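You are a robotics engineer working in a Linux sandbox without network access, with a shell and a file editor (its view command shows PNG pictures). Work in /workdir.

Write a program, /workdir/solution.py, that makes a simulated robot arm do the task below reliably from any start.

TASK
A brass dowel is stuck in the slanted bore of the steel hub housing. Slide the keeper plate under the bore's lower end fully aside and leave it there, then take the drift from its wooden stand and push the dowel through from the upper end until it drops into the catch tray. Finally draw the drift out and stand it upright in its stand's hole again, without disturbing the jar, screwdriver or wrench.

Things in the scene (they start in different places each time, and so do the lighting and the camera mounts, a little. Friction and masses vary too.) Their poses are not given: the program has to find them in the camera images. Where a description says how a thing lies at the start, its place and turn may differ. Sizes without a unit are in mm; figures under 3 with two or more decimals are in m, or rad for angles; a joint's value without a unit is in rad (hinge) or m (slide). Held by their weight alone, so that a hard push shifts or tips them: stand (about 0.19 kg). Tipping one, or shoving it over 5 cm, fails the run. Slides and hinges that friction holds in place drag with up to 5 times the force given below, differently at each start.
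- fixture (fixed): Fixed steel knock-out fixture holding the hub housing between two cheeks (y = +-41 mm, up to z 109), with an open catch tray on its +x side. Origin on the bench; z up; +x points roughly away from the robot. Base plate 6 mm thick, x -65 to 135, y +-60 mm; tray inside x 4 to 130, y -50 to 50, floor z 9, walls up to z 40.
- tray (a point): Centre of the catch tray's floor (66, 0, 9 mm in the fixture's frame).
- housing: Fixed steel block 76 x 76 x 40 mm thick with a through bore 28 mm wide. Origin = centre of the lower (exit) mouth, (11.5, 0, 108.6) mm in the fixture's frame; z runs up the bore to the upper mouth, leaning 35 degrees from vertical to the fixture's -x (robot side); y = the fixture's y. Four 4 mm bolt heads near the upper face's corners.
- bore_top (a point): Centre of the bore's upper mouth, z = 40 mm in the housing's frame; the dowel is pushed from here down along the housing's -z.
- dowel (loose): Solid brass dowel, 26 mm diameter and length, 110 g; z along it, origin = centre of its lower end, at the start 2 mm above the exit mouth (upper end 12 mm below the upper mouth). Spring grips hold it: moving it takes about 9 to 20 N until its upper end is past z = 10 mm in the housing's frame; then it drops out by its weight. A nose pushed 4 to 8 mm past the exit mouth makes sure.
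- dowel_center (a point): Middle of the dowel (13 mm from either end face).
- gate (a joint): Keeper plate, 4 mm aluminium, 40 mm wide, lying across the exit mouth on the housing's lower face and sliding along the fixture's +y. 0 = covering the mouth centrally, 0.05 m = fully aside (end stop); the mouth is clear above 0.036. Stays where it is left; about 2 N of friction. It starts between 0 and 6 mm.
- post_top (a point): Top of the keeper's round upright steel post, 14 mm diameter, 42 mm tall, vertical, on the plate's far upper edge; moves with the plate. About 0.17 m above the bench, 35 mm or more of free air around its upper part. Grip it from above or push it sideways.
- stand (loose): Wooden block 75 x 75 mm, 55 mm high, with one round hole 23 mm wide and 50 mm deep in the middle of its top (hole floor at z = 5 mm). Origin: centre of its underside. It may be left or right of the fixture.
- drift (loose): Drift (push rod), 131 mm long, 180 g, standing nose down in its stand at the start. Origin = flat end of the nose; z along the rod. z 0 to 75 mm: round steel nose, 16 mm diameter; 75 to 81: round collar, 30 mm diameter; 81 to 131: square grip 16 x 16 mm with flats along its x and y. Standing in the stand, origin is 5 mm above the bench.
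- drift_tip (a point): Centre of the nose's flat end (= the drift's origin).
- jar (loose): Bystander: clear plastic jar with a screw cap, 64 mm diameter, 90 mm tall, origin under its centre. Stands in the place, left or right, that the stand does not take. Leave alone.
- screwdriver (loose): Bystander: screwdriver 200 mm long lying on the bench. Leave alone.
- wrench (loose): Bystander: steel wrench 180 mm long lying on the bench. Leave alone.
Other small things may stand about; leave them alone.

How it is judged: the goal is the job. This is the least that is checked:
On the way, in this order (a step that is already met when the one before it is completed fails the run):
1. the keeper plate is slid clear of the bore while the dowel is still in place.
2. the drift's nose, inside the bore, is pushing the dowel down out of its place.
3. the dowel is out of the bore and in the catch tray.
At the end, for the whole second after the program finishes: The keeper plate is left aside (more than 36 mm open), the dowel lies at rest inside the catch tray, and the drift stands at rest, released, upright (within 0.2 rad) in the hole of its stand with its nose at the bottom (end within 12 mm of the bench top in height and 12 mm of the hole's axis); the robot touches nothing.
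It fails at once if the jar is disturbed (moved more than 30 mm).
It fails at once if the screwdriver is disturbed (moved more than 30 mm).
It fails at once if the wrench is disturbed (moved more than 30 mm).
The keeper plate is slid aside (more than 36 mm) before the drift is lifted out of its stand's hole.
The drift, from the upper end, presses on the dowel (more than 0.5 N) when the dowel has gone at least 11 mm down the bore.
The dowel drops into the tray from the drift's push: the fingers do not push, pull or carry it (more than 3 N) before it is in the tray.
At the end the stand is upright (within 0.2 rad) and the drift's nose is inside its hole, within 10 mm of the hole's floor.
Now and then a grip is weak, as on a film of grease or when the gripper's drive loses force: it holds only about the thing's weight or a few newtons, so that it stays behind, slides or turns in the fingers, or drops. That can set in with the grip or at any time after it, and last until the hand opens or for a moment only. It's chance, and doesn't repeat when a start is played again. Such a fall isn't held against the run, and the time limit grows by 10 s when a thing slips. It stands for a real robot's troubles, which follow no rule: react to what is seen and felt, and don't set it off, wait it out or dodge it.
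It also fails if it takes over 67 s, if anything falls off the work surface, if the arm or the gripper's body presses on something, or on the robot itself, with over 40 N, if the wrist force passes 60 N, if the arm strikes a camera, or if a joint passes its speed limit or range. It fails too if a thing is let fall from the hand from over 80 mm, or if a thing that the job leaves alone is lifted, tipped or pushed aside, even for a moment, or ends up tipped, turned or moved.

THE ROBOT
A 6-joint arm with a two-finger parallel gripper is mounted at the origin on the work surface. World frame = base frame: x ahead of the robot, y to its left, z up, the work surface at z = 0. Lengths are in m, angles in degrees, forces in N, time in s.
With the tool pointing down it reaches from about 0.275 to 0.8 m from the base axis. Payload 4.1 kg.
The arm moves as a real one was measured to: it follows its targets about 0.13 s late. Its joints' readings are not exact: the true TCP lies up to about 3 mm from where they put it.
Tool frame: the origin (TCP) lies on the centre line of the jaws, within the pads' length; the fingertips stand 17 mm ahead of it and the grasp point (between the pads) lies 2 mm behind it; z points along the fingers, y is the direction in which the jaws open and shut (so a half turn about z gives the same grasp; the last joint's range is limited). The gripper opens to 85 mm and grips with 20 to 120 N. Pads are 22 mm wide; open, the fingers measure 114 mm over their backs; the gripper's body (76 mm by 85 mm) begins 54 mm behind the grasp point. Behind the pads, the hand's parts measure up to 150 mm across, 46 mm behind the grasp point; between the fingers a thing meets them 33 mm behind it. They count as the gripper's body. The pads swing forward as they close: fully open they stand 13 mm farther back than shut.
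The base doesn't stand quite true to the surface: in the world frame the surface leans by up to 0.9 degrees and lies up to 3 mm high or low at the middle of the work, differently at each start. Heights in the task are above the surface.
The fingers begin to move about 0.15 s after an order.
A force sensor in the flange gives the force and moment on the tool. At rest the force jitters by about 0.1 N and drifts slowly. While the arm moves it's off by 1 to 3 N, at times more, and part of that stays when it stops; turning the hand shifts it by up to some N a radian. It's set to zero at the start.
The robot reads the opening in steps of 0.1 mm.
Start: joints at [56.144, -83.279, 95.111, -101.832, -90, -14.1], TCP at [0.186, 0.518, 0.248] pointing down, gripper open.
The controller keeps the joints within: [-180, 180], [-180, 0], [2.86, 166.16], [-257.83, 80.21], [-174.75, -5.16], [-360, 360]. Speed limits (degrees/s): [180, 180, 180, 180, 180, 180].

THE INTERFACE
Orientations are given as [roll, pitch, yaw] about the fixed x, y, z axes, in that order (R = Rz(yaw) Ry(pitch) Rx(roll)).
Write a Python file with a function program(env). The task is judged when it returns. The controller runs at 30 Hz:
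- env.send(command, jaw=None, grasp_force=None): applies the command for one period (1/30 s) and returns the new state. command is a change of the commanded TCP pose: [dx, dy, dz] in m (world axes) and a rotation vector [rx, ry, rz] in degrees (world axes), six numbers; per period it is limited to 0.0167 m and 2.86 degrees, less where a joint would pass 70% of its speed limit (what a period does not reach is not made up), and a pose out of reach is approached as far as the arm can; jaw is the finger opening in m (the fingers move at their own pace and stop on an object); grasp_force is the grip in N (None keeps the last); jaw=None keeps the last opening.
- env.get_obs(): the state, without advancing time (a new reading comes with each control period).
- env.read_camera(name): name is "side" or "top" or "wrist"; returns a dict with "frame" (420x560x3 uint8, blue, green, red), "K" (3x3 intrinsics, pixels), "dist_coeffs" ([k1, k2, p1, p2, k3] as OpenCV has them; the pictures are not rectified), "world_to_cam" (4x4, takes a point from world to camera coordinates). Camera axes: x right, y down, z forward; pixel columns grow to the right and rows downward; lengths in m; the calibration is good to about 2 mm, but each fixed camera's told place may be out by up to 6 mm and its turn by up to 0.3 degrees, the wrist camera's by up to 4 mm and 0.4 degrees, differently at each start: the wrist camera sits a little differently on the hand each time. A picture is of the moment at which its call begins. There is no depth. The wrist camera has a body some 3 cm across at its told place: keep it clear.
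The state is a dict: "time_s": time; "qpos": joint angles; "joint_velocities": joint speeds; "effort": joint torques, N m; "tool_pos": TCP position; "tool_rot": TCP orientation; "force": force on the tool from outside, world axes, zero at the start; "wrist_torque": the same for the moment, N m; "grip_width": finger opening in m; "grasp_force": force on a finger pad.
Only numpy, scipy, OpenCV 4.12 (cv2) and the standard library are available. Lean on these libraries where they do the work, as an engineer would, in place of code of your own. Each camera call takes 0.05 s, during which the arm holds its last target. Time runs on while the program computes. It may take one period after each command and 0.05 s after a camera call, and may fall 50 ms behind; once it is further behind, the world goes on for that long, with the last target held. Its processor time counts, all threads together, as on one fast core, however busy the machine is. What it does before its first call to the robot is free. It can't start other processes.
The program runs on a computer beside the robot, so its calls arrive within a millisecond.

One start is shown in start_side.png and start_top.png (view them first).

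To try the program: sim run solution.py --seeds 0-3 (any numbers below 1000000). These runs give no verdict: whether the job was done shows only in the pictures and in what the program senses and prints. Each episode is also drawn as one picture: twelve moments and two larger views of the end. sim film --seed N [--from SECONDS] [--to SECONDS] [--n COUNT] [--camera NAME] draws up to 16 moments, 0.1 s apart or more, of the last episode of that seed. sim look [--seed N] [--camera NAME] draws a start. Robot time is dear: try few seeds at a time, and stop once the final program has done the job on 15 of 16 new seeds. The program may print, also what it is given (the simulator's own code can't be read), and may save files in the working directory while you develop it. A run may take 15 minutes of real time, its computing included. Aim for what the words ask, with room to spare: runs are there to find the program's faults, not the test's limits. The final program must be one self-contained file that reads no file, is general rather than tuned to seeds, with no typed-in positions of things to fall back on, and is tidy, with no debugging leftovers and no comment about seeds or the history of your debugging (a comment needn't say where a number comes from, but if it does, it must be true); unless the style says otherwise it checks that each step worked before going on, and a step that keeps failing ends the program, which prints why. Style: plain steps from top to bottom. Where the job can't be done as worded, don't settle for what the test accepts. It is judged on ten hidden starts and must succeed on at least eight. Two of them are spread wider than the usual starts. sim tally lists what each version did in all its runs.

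View /workdir/start_side.png

View /workdir/start_top.png

```bash
cd /workdir; ls -la; sim --help; sim run --help; sim look --help; sim film --help; nproc; python3 -c "import matplotlib; print('mpl')"
```

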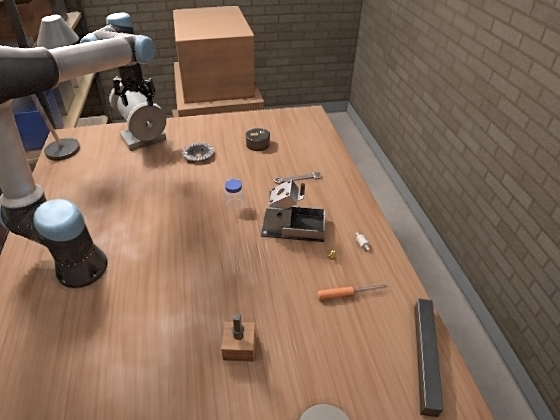

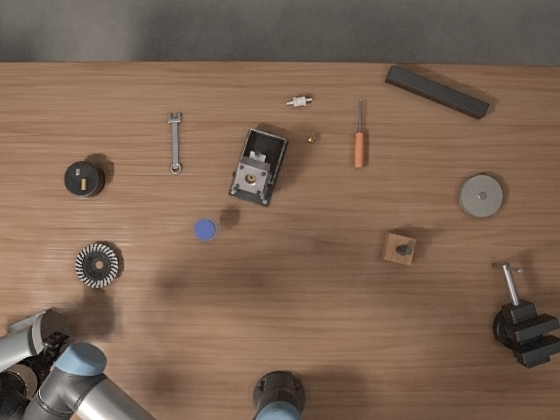

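```text
total 616
drwxr-xr-x  3 agent agent   4096 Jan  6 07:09 .
drwxr-xr-x 23 root  root    4096 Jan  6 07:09 ..
drwxr-xr-x  2 agent agent   4096 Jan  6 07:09 pics
-rw-r--r--  1 agent agent 318285 Jan  1  1970 start_side.png
-rw-r--r--  1 agent agent 297534 Jan  1  1970 start_top.png
usage: sim [-h] {run,look,film,tally} ...

positional arguments:
  {run,look,film,tally}

options:
  -h, --help            show this help message and exit
usage: sim run [-h] [--seeds SEEDS] [--film] program

positional arguments:
  program

options:
  -h, --help     show this help message and exit
  --seeds SEEDS
  --film
usage: sim look [-h] [--seed SEED] [--camera CAMERA]

options:
  -h, --help       show this help message and exit
  --seed SEED
  --camera CAMERA
usage: sim film [-h] [--seed SEED] [--from START] [--to STOP] [--n N]
                [--camera CAMERA]

options:
  -h, --help       show this help message and exit
  --seed SEED
  --from START
  --to STOP
  --n N
  --camera CAMERA
4
Traceback (most recent call last):
  File "<string>", line 1, in <module>
    import matplotlib; print('mpl')
    ^^^^^^^^^^^^^^^^^
ModuleNotFoundError: No module named 'matplotlib'
```

```bash
cd /workdir; for s in 0 1 2 3 4 5; do sim look --seed $s --camera top; done; sim look --seed 0 --camera wrist; sim look --seed 1; ls pics; sim tally
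```

```text
picture: /workdir/pics/look_1.png
picture: /workdir/pics/look_2.png
picture: /workdir/pics/look_3.png
picture: /workdir/pics/look_4.png
picture: /workdir/pics/look_5.png
picture: /workdir/pics/look_6.png
picture: /workdir/pics/look_7.png
picture: /workdir/pics/look_8.png
look_1.png
look_2.png
look_3.png
look_4.png
look_5.png
look_6.png
look_7.png
look_8.png
no runs yet
```

```bash
cd /workdir; python3 -c "
import cv2,numpy as np
I=[cv2.imread(f'pics/look_{i}.png') for i in range(1,9)]
print([i.shape for i in I])
I=[cv2.resize(i,(560,420)) for i in I]
cv2.imwrite('m.png',np.vstack([np.hstack(I[:3]),np.hstack(I[3:6]),np.hstack(I[6:]+[I[0]*0])]))"
```

View /workdir/m.png

```text
[(420, 560, 3), (420, 560, 3), (420, 560, 3), (420, 560, 3), (420, 560, 3), (420, 560, 3), (420, 560, 3), (420, 560, 3)]
```

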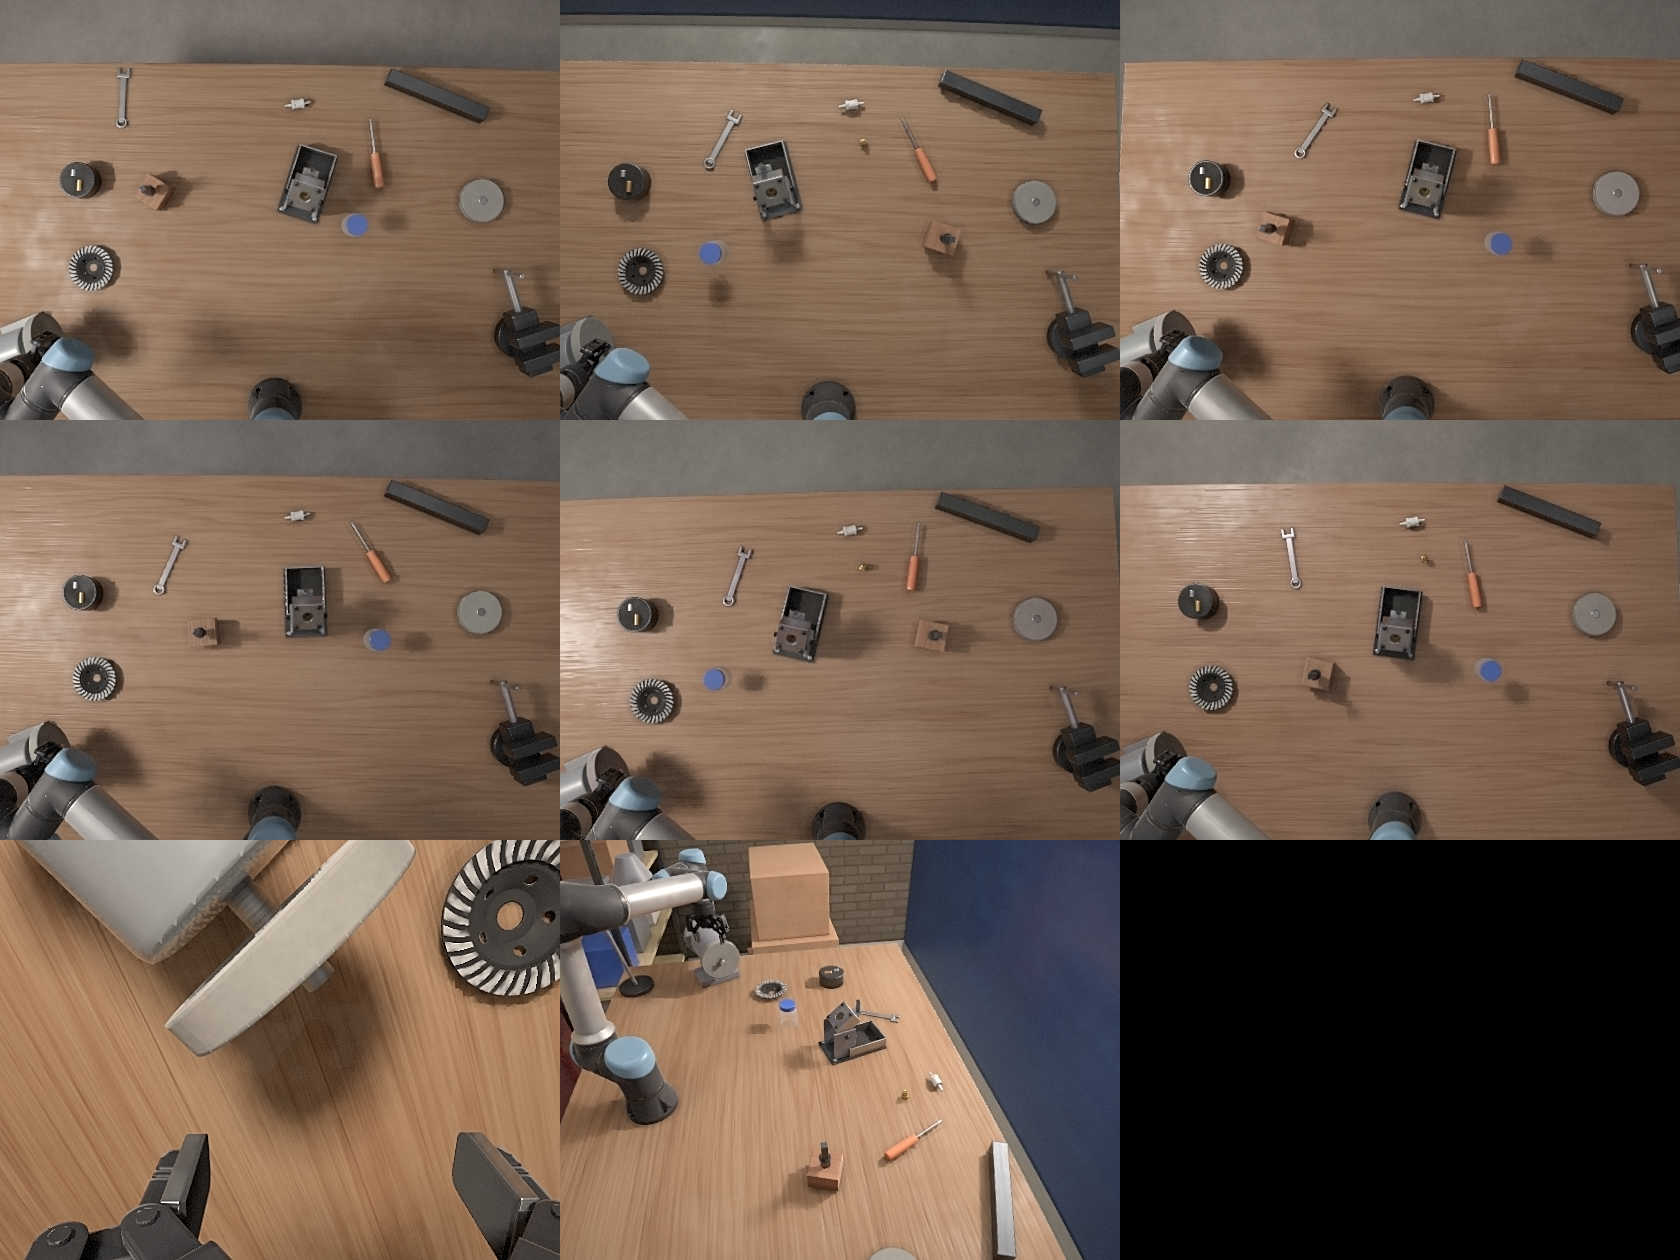

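```bash
cd /workdir; mkdir -p d; cat > e0.py <<'E'
import numpy as np, pickle, cv2, time
def program(env):
    np.set_printoptions(precision=4,suppress=True)
    o=env.get_obs(); print(o)
    d={}
    for n in ['top','side','wrist']:
        c=env.read_camera(n); d[n]=c
        print(n,c['K'],c['dist_coeffs'],np.linalg.inv(c['world_to_cam']),sep='\n')
    d['obs']=o
    pickle.dump(d,open('d/s_%d.pkl'%(int(c['frame'].sum())%100000),'wb'))
E
sim run e0.py --seeds 0; ls d
```

```text
seed 0: ran (1.45 s)
  peaks (forces smoothed over 0.04 s; joint_speed as a share of its limit): {'wrist_N': 0.03, 'joint_speed': 0.0}
  printed:
    {'time_s': 0.0, 'qpos': array([  56.1439,  -83.2794,   95.1115, -101.8316,  -90.0002,  -14.1009]), 'joint_velocities': array([ 0.0694, -0.0447, -0.181 , -0.0699, -0.1349, -0.009 ]), 'effort': array([ -0.0332, -28.26  , -22.645 ,  -2.5078,  -0.0075,   0.0015]), 'tool_pos': array([0.1859, 0.5176, 0.2483]), 'tool_rot': array([179.9999,   0.0005,  70.2449]), 'force': array([0., 0., 0.]), 'wrist_torque': array([-0.    , -0.0006,  0.0004]), 'grasp_force': 0.0, 'grip_width': 0.085396}
    top
    [[447.0384   0.     282.2455]
     [  0.     447.0384 200.1805]
     [  0.       0.       1.    ]]
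    [-0.0492  0.      0.      0.      0.    ]
    [[ 0.0111 -0.9982  0.0584  0.4997]
     [-0.9999 -0.0106  0.0101 -0.0262]
     [-0.0094 -0.0585 -0.9982  1.2793]
     [ 0.      0.      0.      1.    ]]
    side
    [[407.5095   0.     276.4526]
     [  0.     407.5095 212.4631]
     [  0.       0.       1.    ]]
    [-0.1005  0.      0.      0.      0.    ]
    [[ 0.9799 -0.1456  0.1365  0.4093]
     [-0.1991 -0.6667  0.7183 -0.8484]
     [-0.0136 -0.731  -0.6822  0.9145]
     [ 0.      0.      0.      1.    ]]
    wrist
    [[429.5143   0.     280.682 ]
     [  0.     429.5143 201.7224]
     [  0.       0.       1.    ]]
    [-0.0348  0.      0.      0.      0.    ]
    [[ 0.9413 -0.3194 -0.1097  0.1985]
     [-0.3377 -0.891  -0.3034  0.6017]
     [-0.0008  0.3226 -0.9465  0.3736]
     [ 0.      0.      0.      1.    ]]
1 run
s_19834.pkl
```

```bash
cd /workdir; for s in $(seq 6 29); do sim look --seed $s --camera top >/dev/null; done; ls pics | wc -l; python3 -c "
import cv2,numpy as np
I=[cv2.imread(f'pics/look_{i}.png')[40:330,40:500] for i in range(9,33)]
cv2.imwrite('m.png',np.vstack([np.hstack(I[k*4:k*4+4]) for k in range(6)]))
a=cv2.imread('start_top.png')[110:280,190:440];b=cv2.imread('start_side.png')[165:370,190:350]
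cv2.imwrite('m2.png',np.hstack([cv2.resize(a,(1205,820),interpolation=cv2.INTER_CUBIC),cv2.resize(b,None,fx=4,fy=4,interpolation=cv2.INTER_CUBIC)]))"
```

View /workdir/m.png

View /workdir/m2.png

```text
32
```

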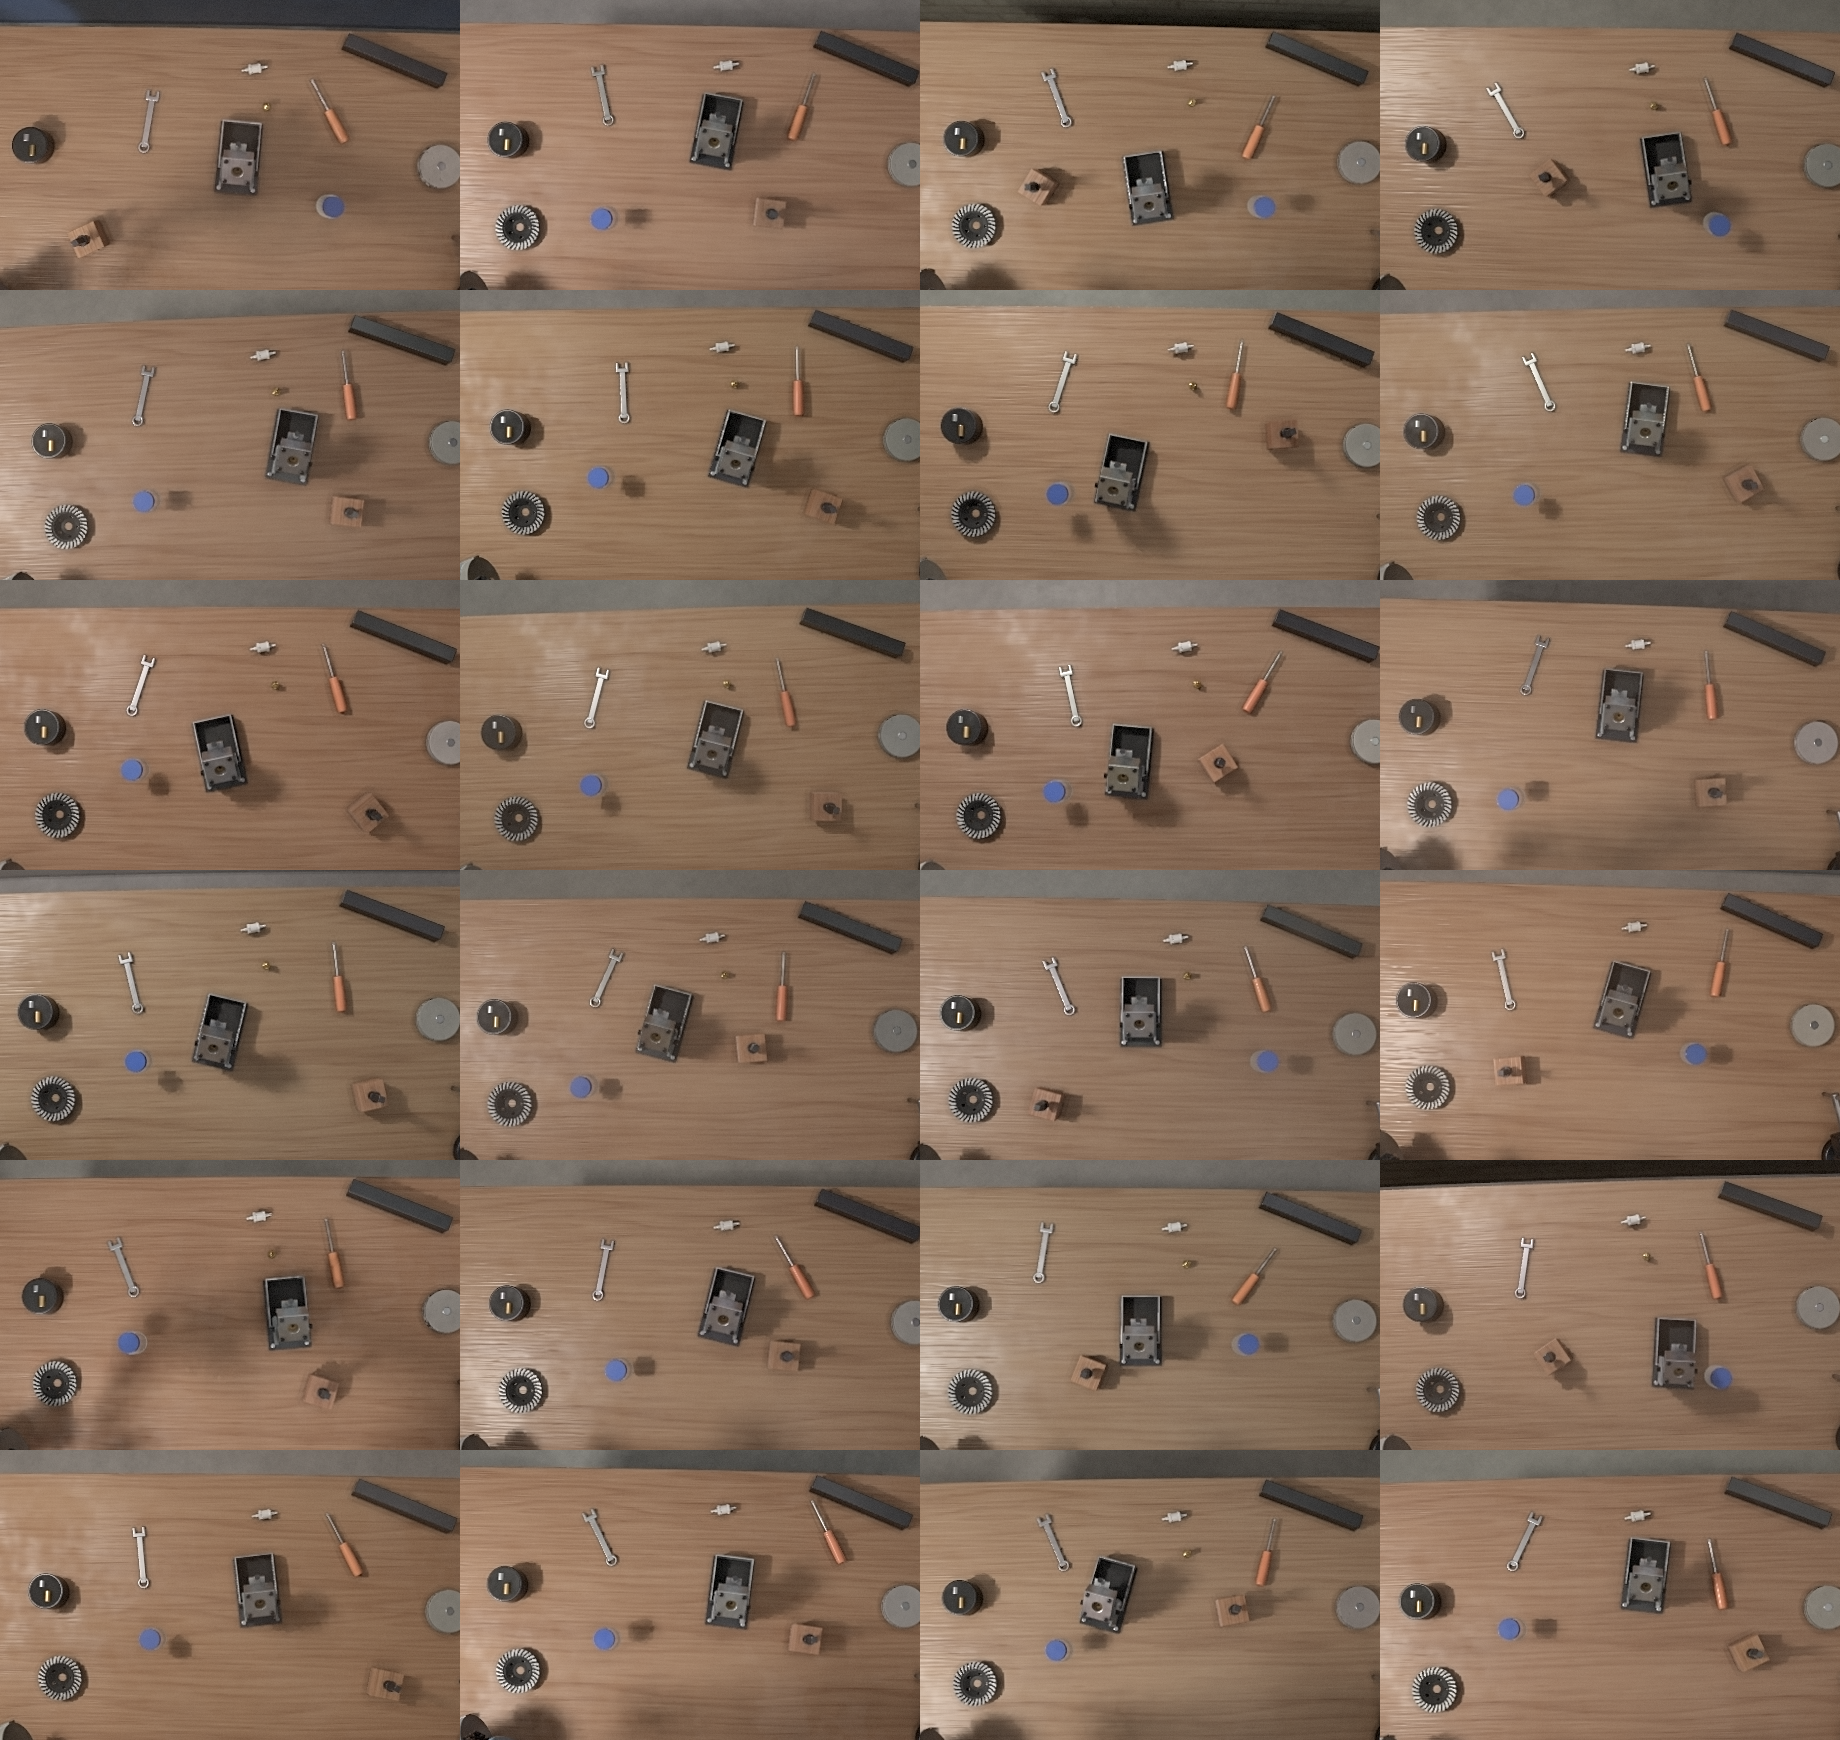

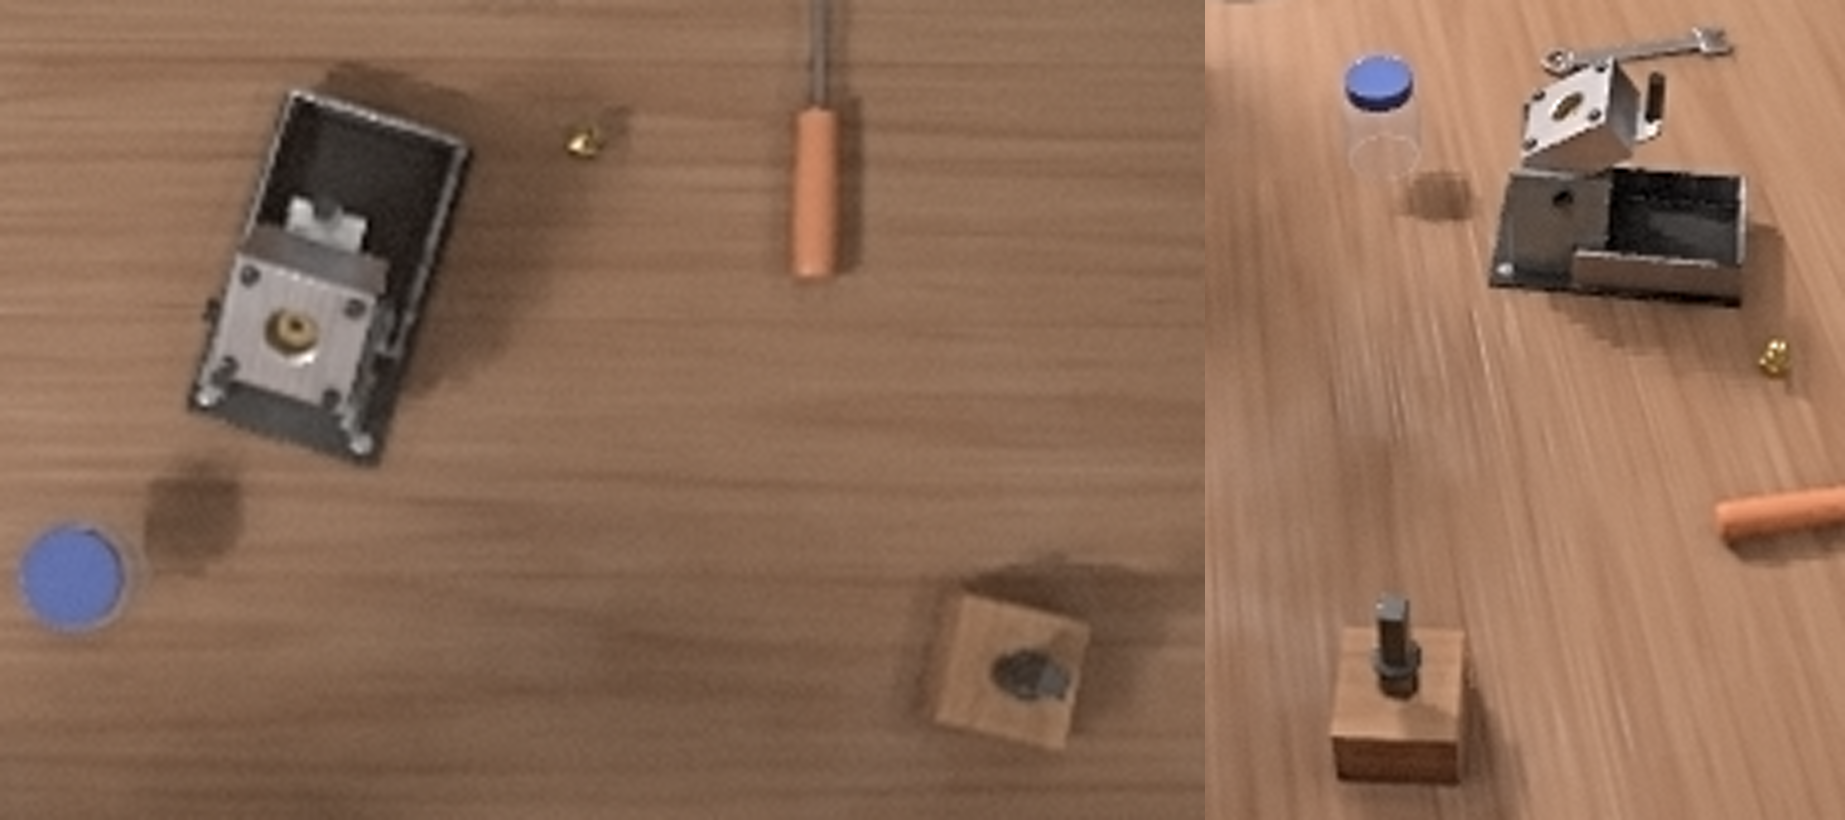

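```bash
cd /workdir; cat > lib.py <<'E'
import numpy as np, cv2
from scipy.spatial.transform import Rotation as Rot
def unit(v): return np.asarray(v,float)/np.linalg.norm(v)
def project(shot, pts):
    T=shot['world_to_cam']; c=np.asarray(pts,float).reshape(-1,3)@T[:3,:3].T+T[:3,3]
    xy=c[:,:2]/c[:,2:]; k=shot['dist_coeffs']; r2=(xy**2).sum(1,keepdims=True)
    xy=xy*(1+k[0]*r2+k[1]*r2*r2)
    K=shot['K']; return xy*[K[0,0],K[1,1]]+K[:2,2]
def steelness(frame):
    f=cv2.GaussianBlur(frame.astype(np.float32),(0,0),0.7)
    warm=(f[...,2]-f[...,0])/(f[...,2]+f[...,0]+10)
    wood=np.median(warm[120:320,100:460])
    return np.clip((0.75-warm/wood)/0.35,0,1)*(warm>-0.12)
CELL=0.002
XS=np.arange(0.2,0.9,CELL); YS=np.arange(-0.6,0.6,CELL)
def plan(shot,img,z):
    X,Y=np.meshgrid(XS,YS,indexing='ij')
    uv=project(shot,np.c_[X.ravel(),Y.ravel(),np.full(X.size,z)]).astype(np.float32).reshape(*X.shape,2)
    return cv2.remap(img.astype(np.float32),uv,None,cv2.INTER_LINEAR)
def coarse_fixture(top):
    s=plan(top,steelness(top['frame']),0.02)
    g=np.arange(-80,81)*CELL; X,Y=np.meshgrid(g,g,indexing='ij'); best=(-1,)
    for yaw in np.radians(np.arange(-60,61,3)):
        u=X*np.cos(yaw)+Y*np.sin(yaw)-0.035; v=-X*np.sin(yaw)+Y*np.cos(yaw)
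        d=np.maximum(abs(u)-0.1,abs(v)-0.06)
        i=d<0; o=(d>0)&(d<0.016)
        r=cv2.filter2D(s,-1,(i/i.sum()-o/o.sum()).astype(np.float32),borderType=cv2.BORDER_CONSTANT)
        _,m,_,(b,a)=cv2.minMaxLoc(r)
        if m>best[0]: best=(m,XS[a],YS[b],yaw)
    return best
def coarse_drift(top):
    s=plan(top,steelness(top['frame']),0.085)
    g=np.arange(-25,26)*CELL; r=np.hypot(*np.meshgrid(g,g))
    i=r<0.014; o=(r>0.024)&(r<0.04)
    gray=cv2.cvtColor(top['frame'],cv2.COLOR_BGR2GRAY)
    dark=plan(top,steelness(top['frame'])*(gray<1.1*np.median(gray[120:320,100:460])),0.085)
    m=cv2.filter2D(dark,-1,(i/i.sum()).astype(np.float32))-3*cv2.filter2D(s,-1,(o/o.sum()).astype(np.float32))
    out=[]
    for k in range(2):
        _,v,_,(b,a)=cv2.minMaxLoc(m); out.append((v,XS[a],YS[b])); cv2.circle(m,(b,a),20,-1,-1)
    return out
E
cat > t0.py <<'E'
from lib import *; import pickle,time
top=pickle.load(open('d/s_19834.pkl','rb'))['top']
for s,i in enumerate(list(range(1,7))+list(range(9,33))):
    top['frame']=cv2.imread(f'pics/look_{i}.png'); t=time.time()
    print(s,np.round(coarse_fixture(top),3),np.round(coarse_drift(top),3).tolist(),round(time.time()-t,2))
E
python3 t0.py
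```

```text
0 [ 0.879  0.59  -0.074 -0.314] [[0.481, 0.216, -0.6], [0.345, 0.818, -0.554]] 0.35
1 [0.819 0.598 0.176 0.262] [[0.706, 0.47, -0.296], [0.534, 0.368, -0.6]] 0.34
2 [ 0.838  0.604 -0.074 -0.262] [[0.274, 0.49, 0.36], [0.234, 0.472, -0.246]] 0.33
3 [ 0.877  0.594 -0.076  0.   ] [[0.642, 0.242, -0.6], [0.368, 0.526, -0.242]] 0.32
4 [ 0.838  0.532  0.114 -0.209] [[0.748, 0.232, -0.6], [0.504, 0.532, -0.262]] 0.32
5 [ 0.845  0.536  0.004 -0.105] [[0.58, 0.2, 0.598], [0.461, 0.392, -0.6]] 0.3
6 [ 0.723  0.55   0.    -0.052] [[0.439, 0.804, -0.544], [0.313, 0.2, -0.6]] 0.31
7 [ 0.861  0.626 -0.046 -0.157] [[0.747, 0.428, -0.202], [0.35, 0.2, 0.552]] 0.31
8 [0.901 0.464 0.024 0.157] [[0.489, 0.224, -0.6], [0.386, 0.492, 0.342]] 0.29
9 [ 0.881  0.518 -0.142  0.157] [[0.411, 0.418, -0.244], [0.366, 0.806, -0.568]] 0.3
10 [ 0.839  0.554 -0.148 -0.157] [[0.526, 0.404, -0.306], [0.373, 0.84, -0.57]] 0.31
11 [ 0.893  0.55  -0.102 -0.262] [[0.524, 0.418, -0.354], [0.496, 0.2, 0.51]] 0.3
12 [ 0.851  0.48   0.11  -0.209] [[0.515, 0.622, -0.352], [0.391, 0.834, -0.566]] 0.29
13 [ 0.767  0.632 -0.072 -0.105] [[0.404, 0.848, -0.554], [0.349, 0.482, -0.358]] 0.29
14 [0.895 0.506 0.046 0.209] [[0.452, 0.372, -0.368], [0.38, 0.814, -0.57]] 0.29
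15 [ 0.759  0.548 -0.04  -0.262] [[0.736, 0.2, 0.598], [0.459, 0.83, -0.542]] 0.29
16 [ 0.837  0.482  0.082 -0.052] [[0.387, 0.2, 0.598], [0.324, 0.51, -0.168]] 0.29
17 [ 0.778  0.642  0.    -0.105] [[0.511, 0.432, -0.264], [0.479, 0.828, 0.212]] 0.29
18 [ 0.872  0.538  0.058 -0.209] [[0.826, 0.254, -0.6], [0.582, 0.2, 0.598]] 0.3
19 [ 0.682  0.562  0.106 -0.262] [[0.469, 0.524, -0.152], [0.373, 0.814, -0.532]] 0.29
20 [0.908 0.594 0.05  0.   ] [[0.454, 0.366, -0.6], [0.414, 0.802, -0.532]] 0.29
21 [ 0.681  0.63  -0.004 -0.262] [[0.439, 0.2, 0.552], [0.434, 0.24, -0.568]] 0.29
22 [ 0.886  0.564 -0.142  0.105] [[0.656, 0.374, -0.234], [0.295, 0.236, 0.598]] 0.29
23 [ 0.859  0.582 -0.074 -0.209] [[0.628, 0.476, -0.242], [0.188, 0.898, -0.352]] 0.3
24 [0.862 0.51  0.05  0.   ] [[0.37, 0.812, -0.532], [0.338, 0.374, -0.6]] 0.3
25 [ 0.662  0.45  -0.16  -0.052] [[0.476, 0.85, -0.532], [0.461, 0.43, -0.246]] 0.32
26 [ 0.781  0.6   -0.056  0.105] [[0.366, 0.818, -0.57], [0.26, 0.37, -0.416]] 0.29
27 [ 0.894  0.596 -0.086 -0.105] [[0.618, 0.23, -0.6], [0.579, 0.496, -0.304]] 0.29
28 [ 0.881  0.586  0.154 -0.262] [[0.565, 0.23, -0.6], [0.396, 0.824, -0.534]] 0.3
29 [ 0.858  0.642 -0.074 -0.105] [[0.503, 0.458, -0.372], [0.341, 0.83, -0.56]] 0.29
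```

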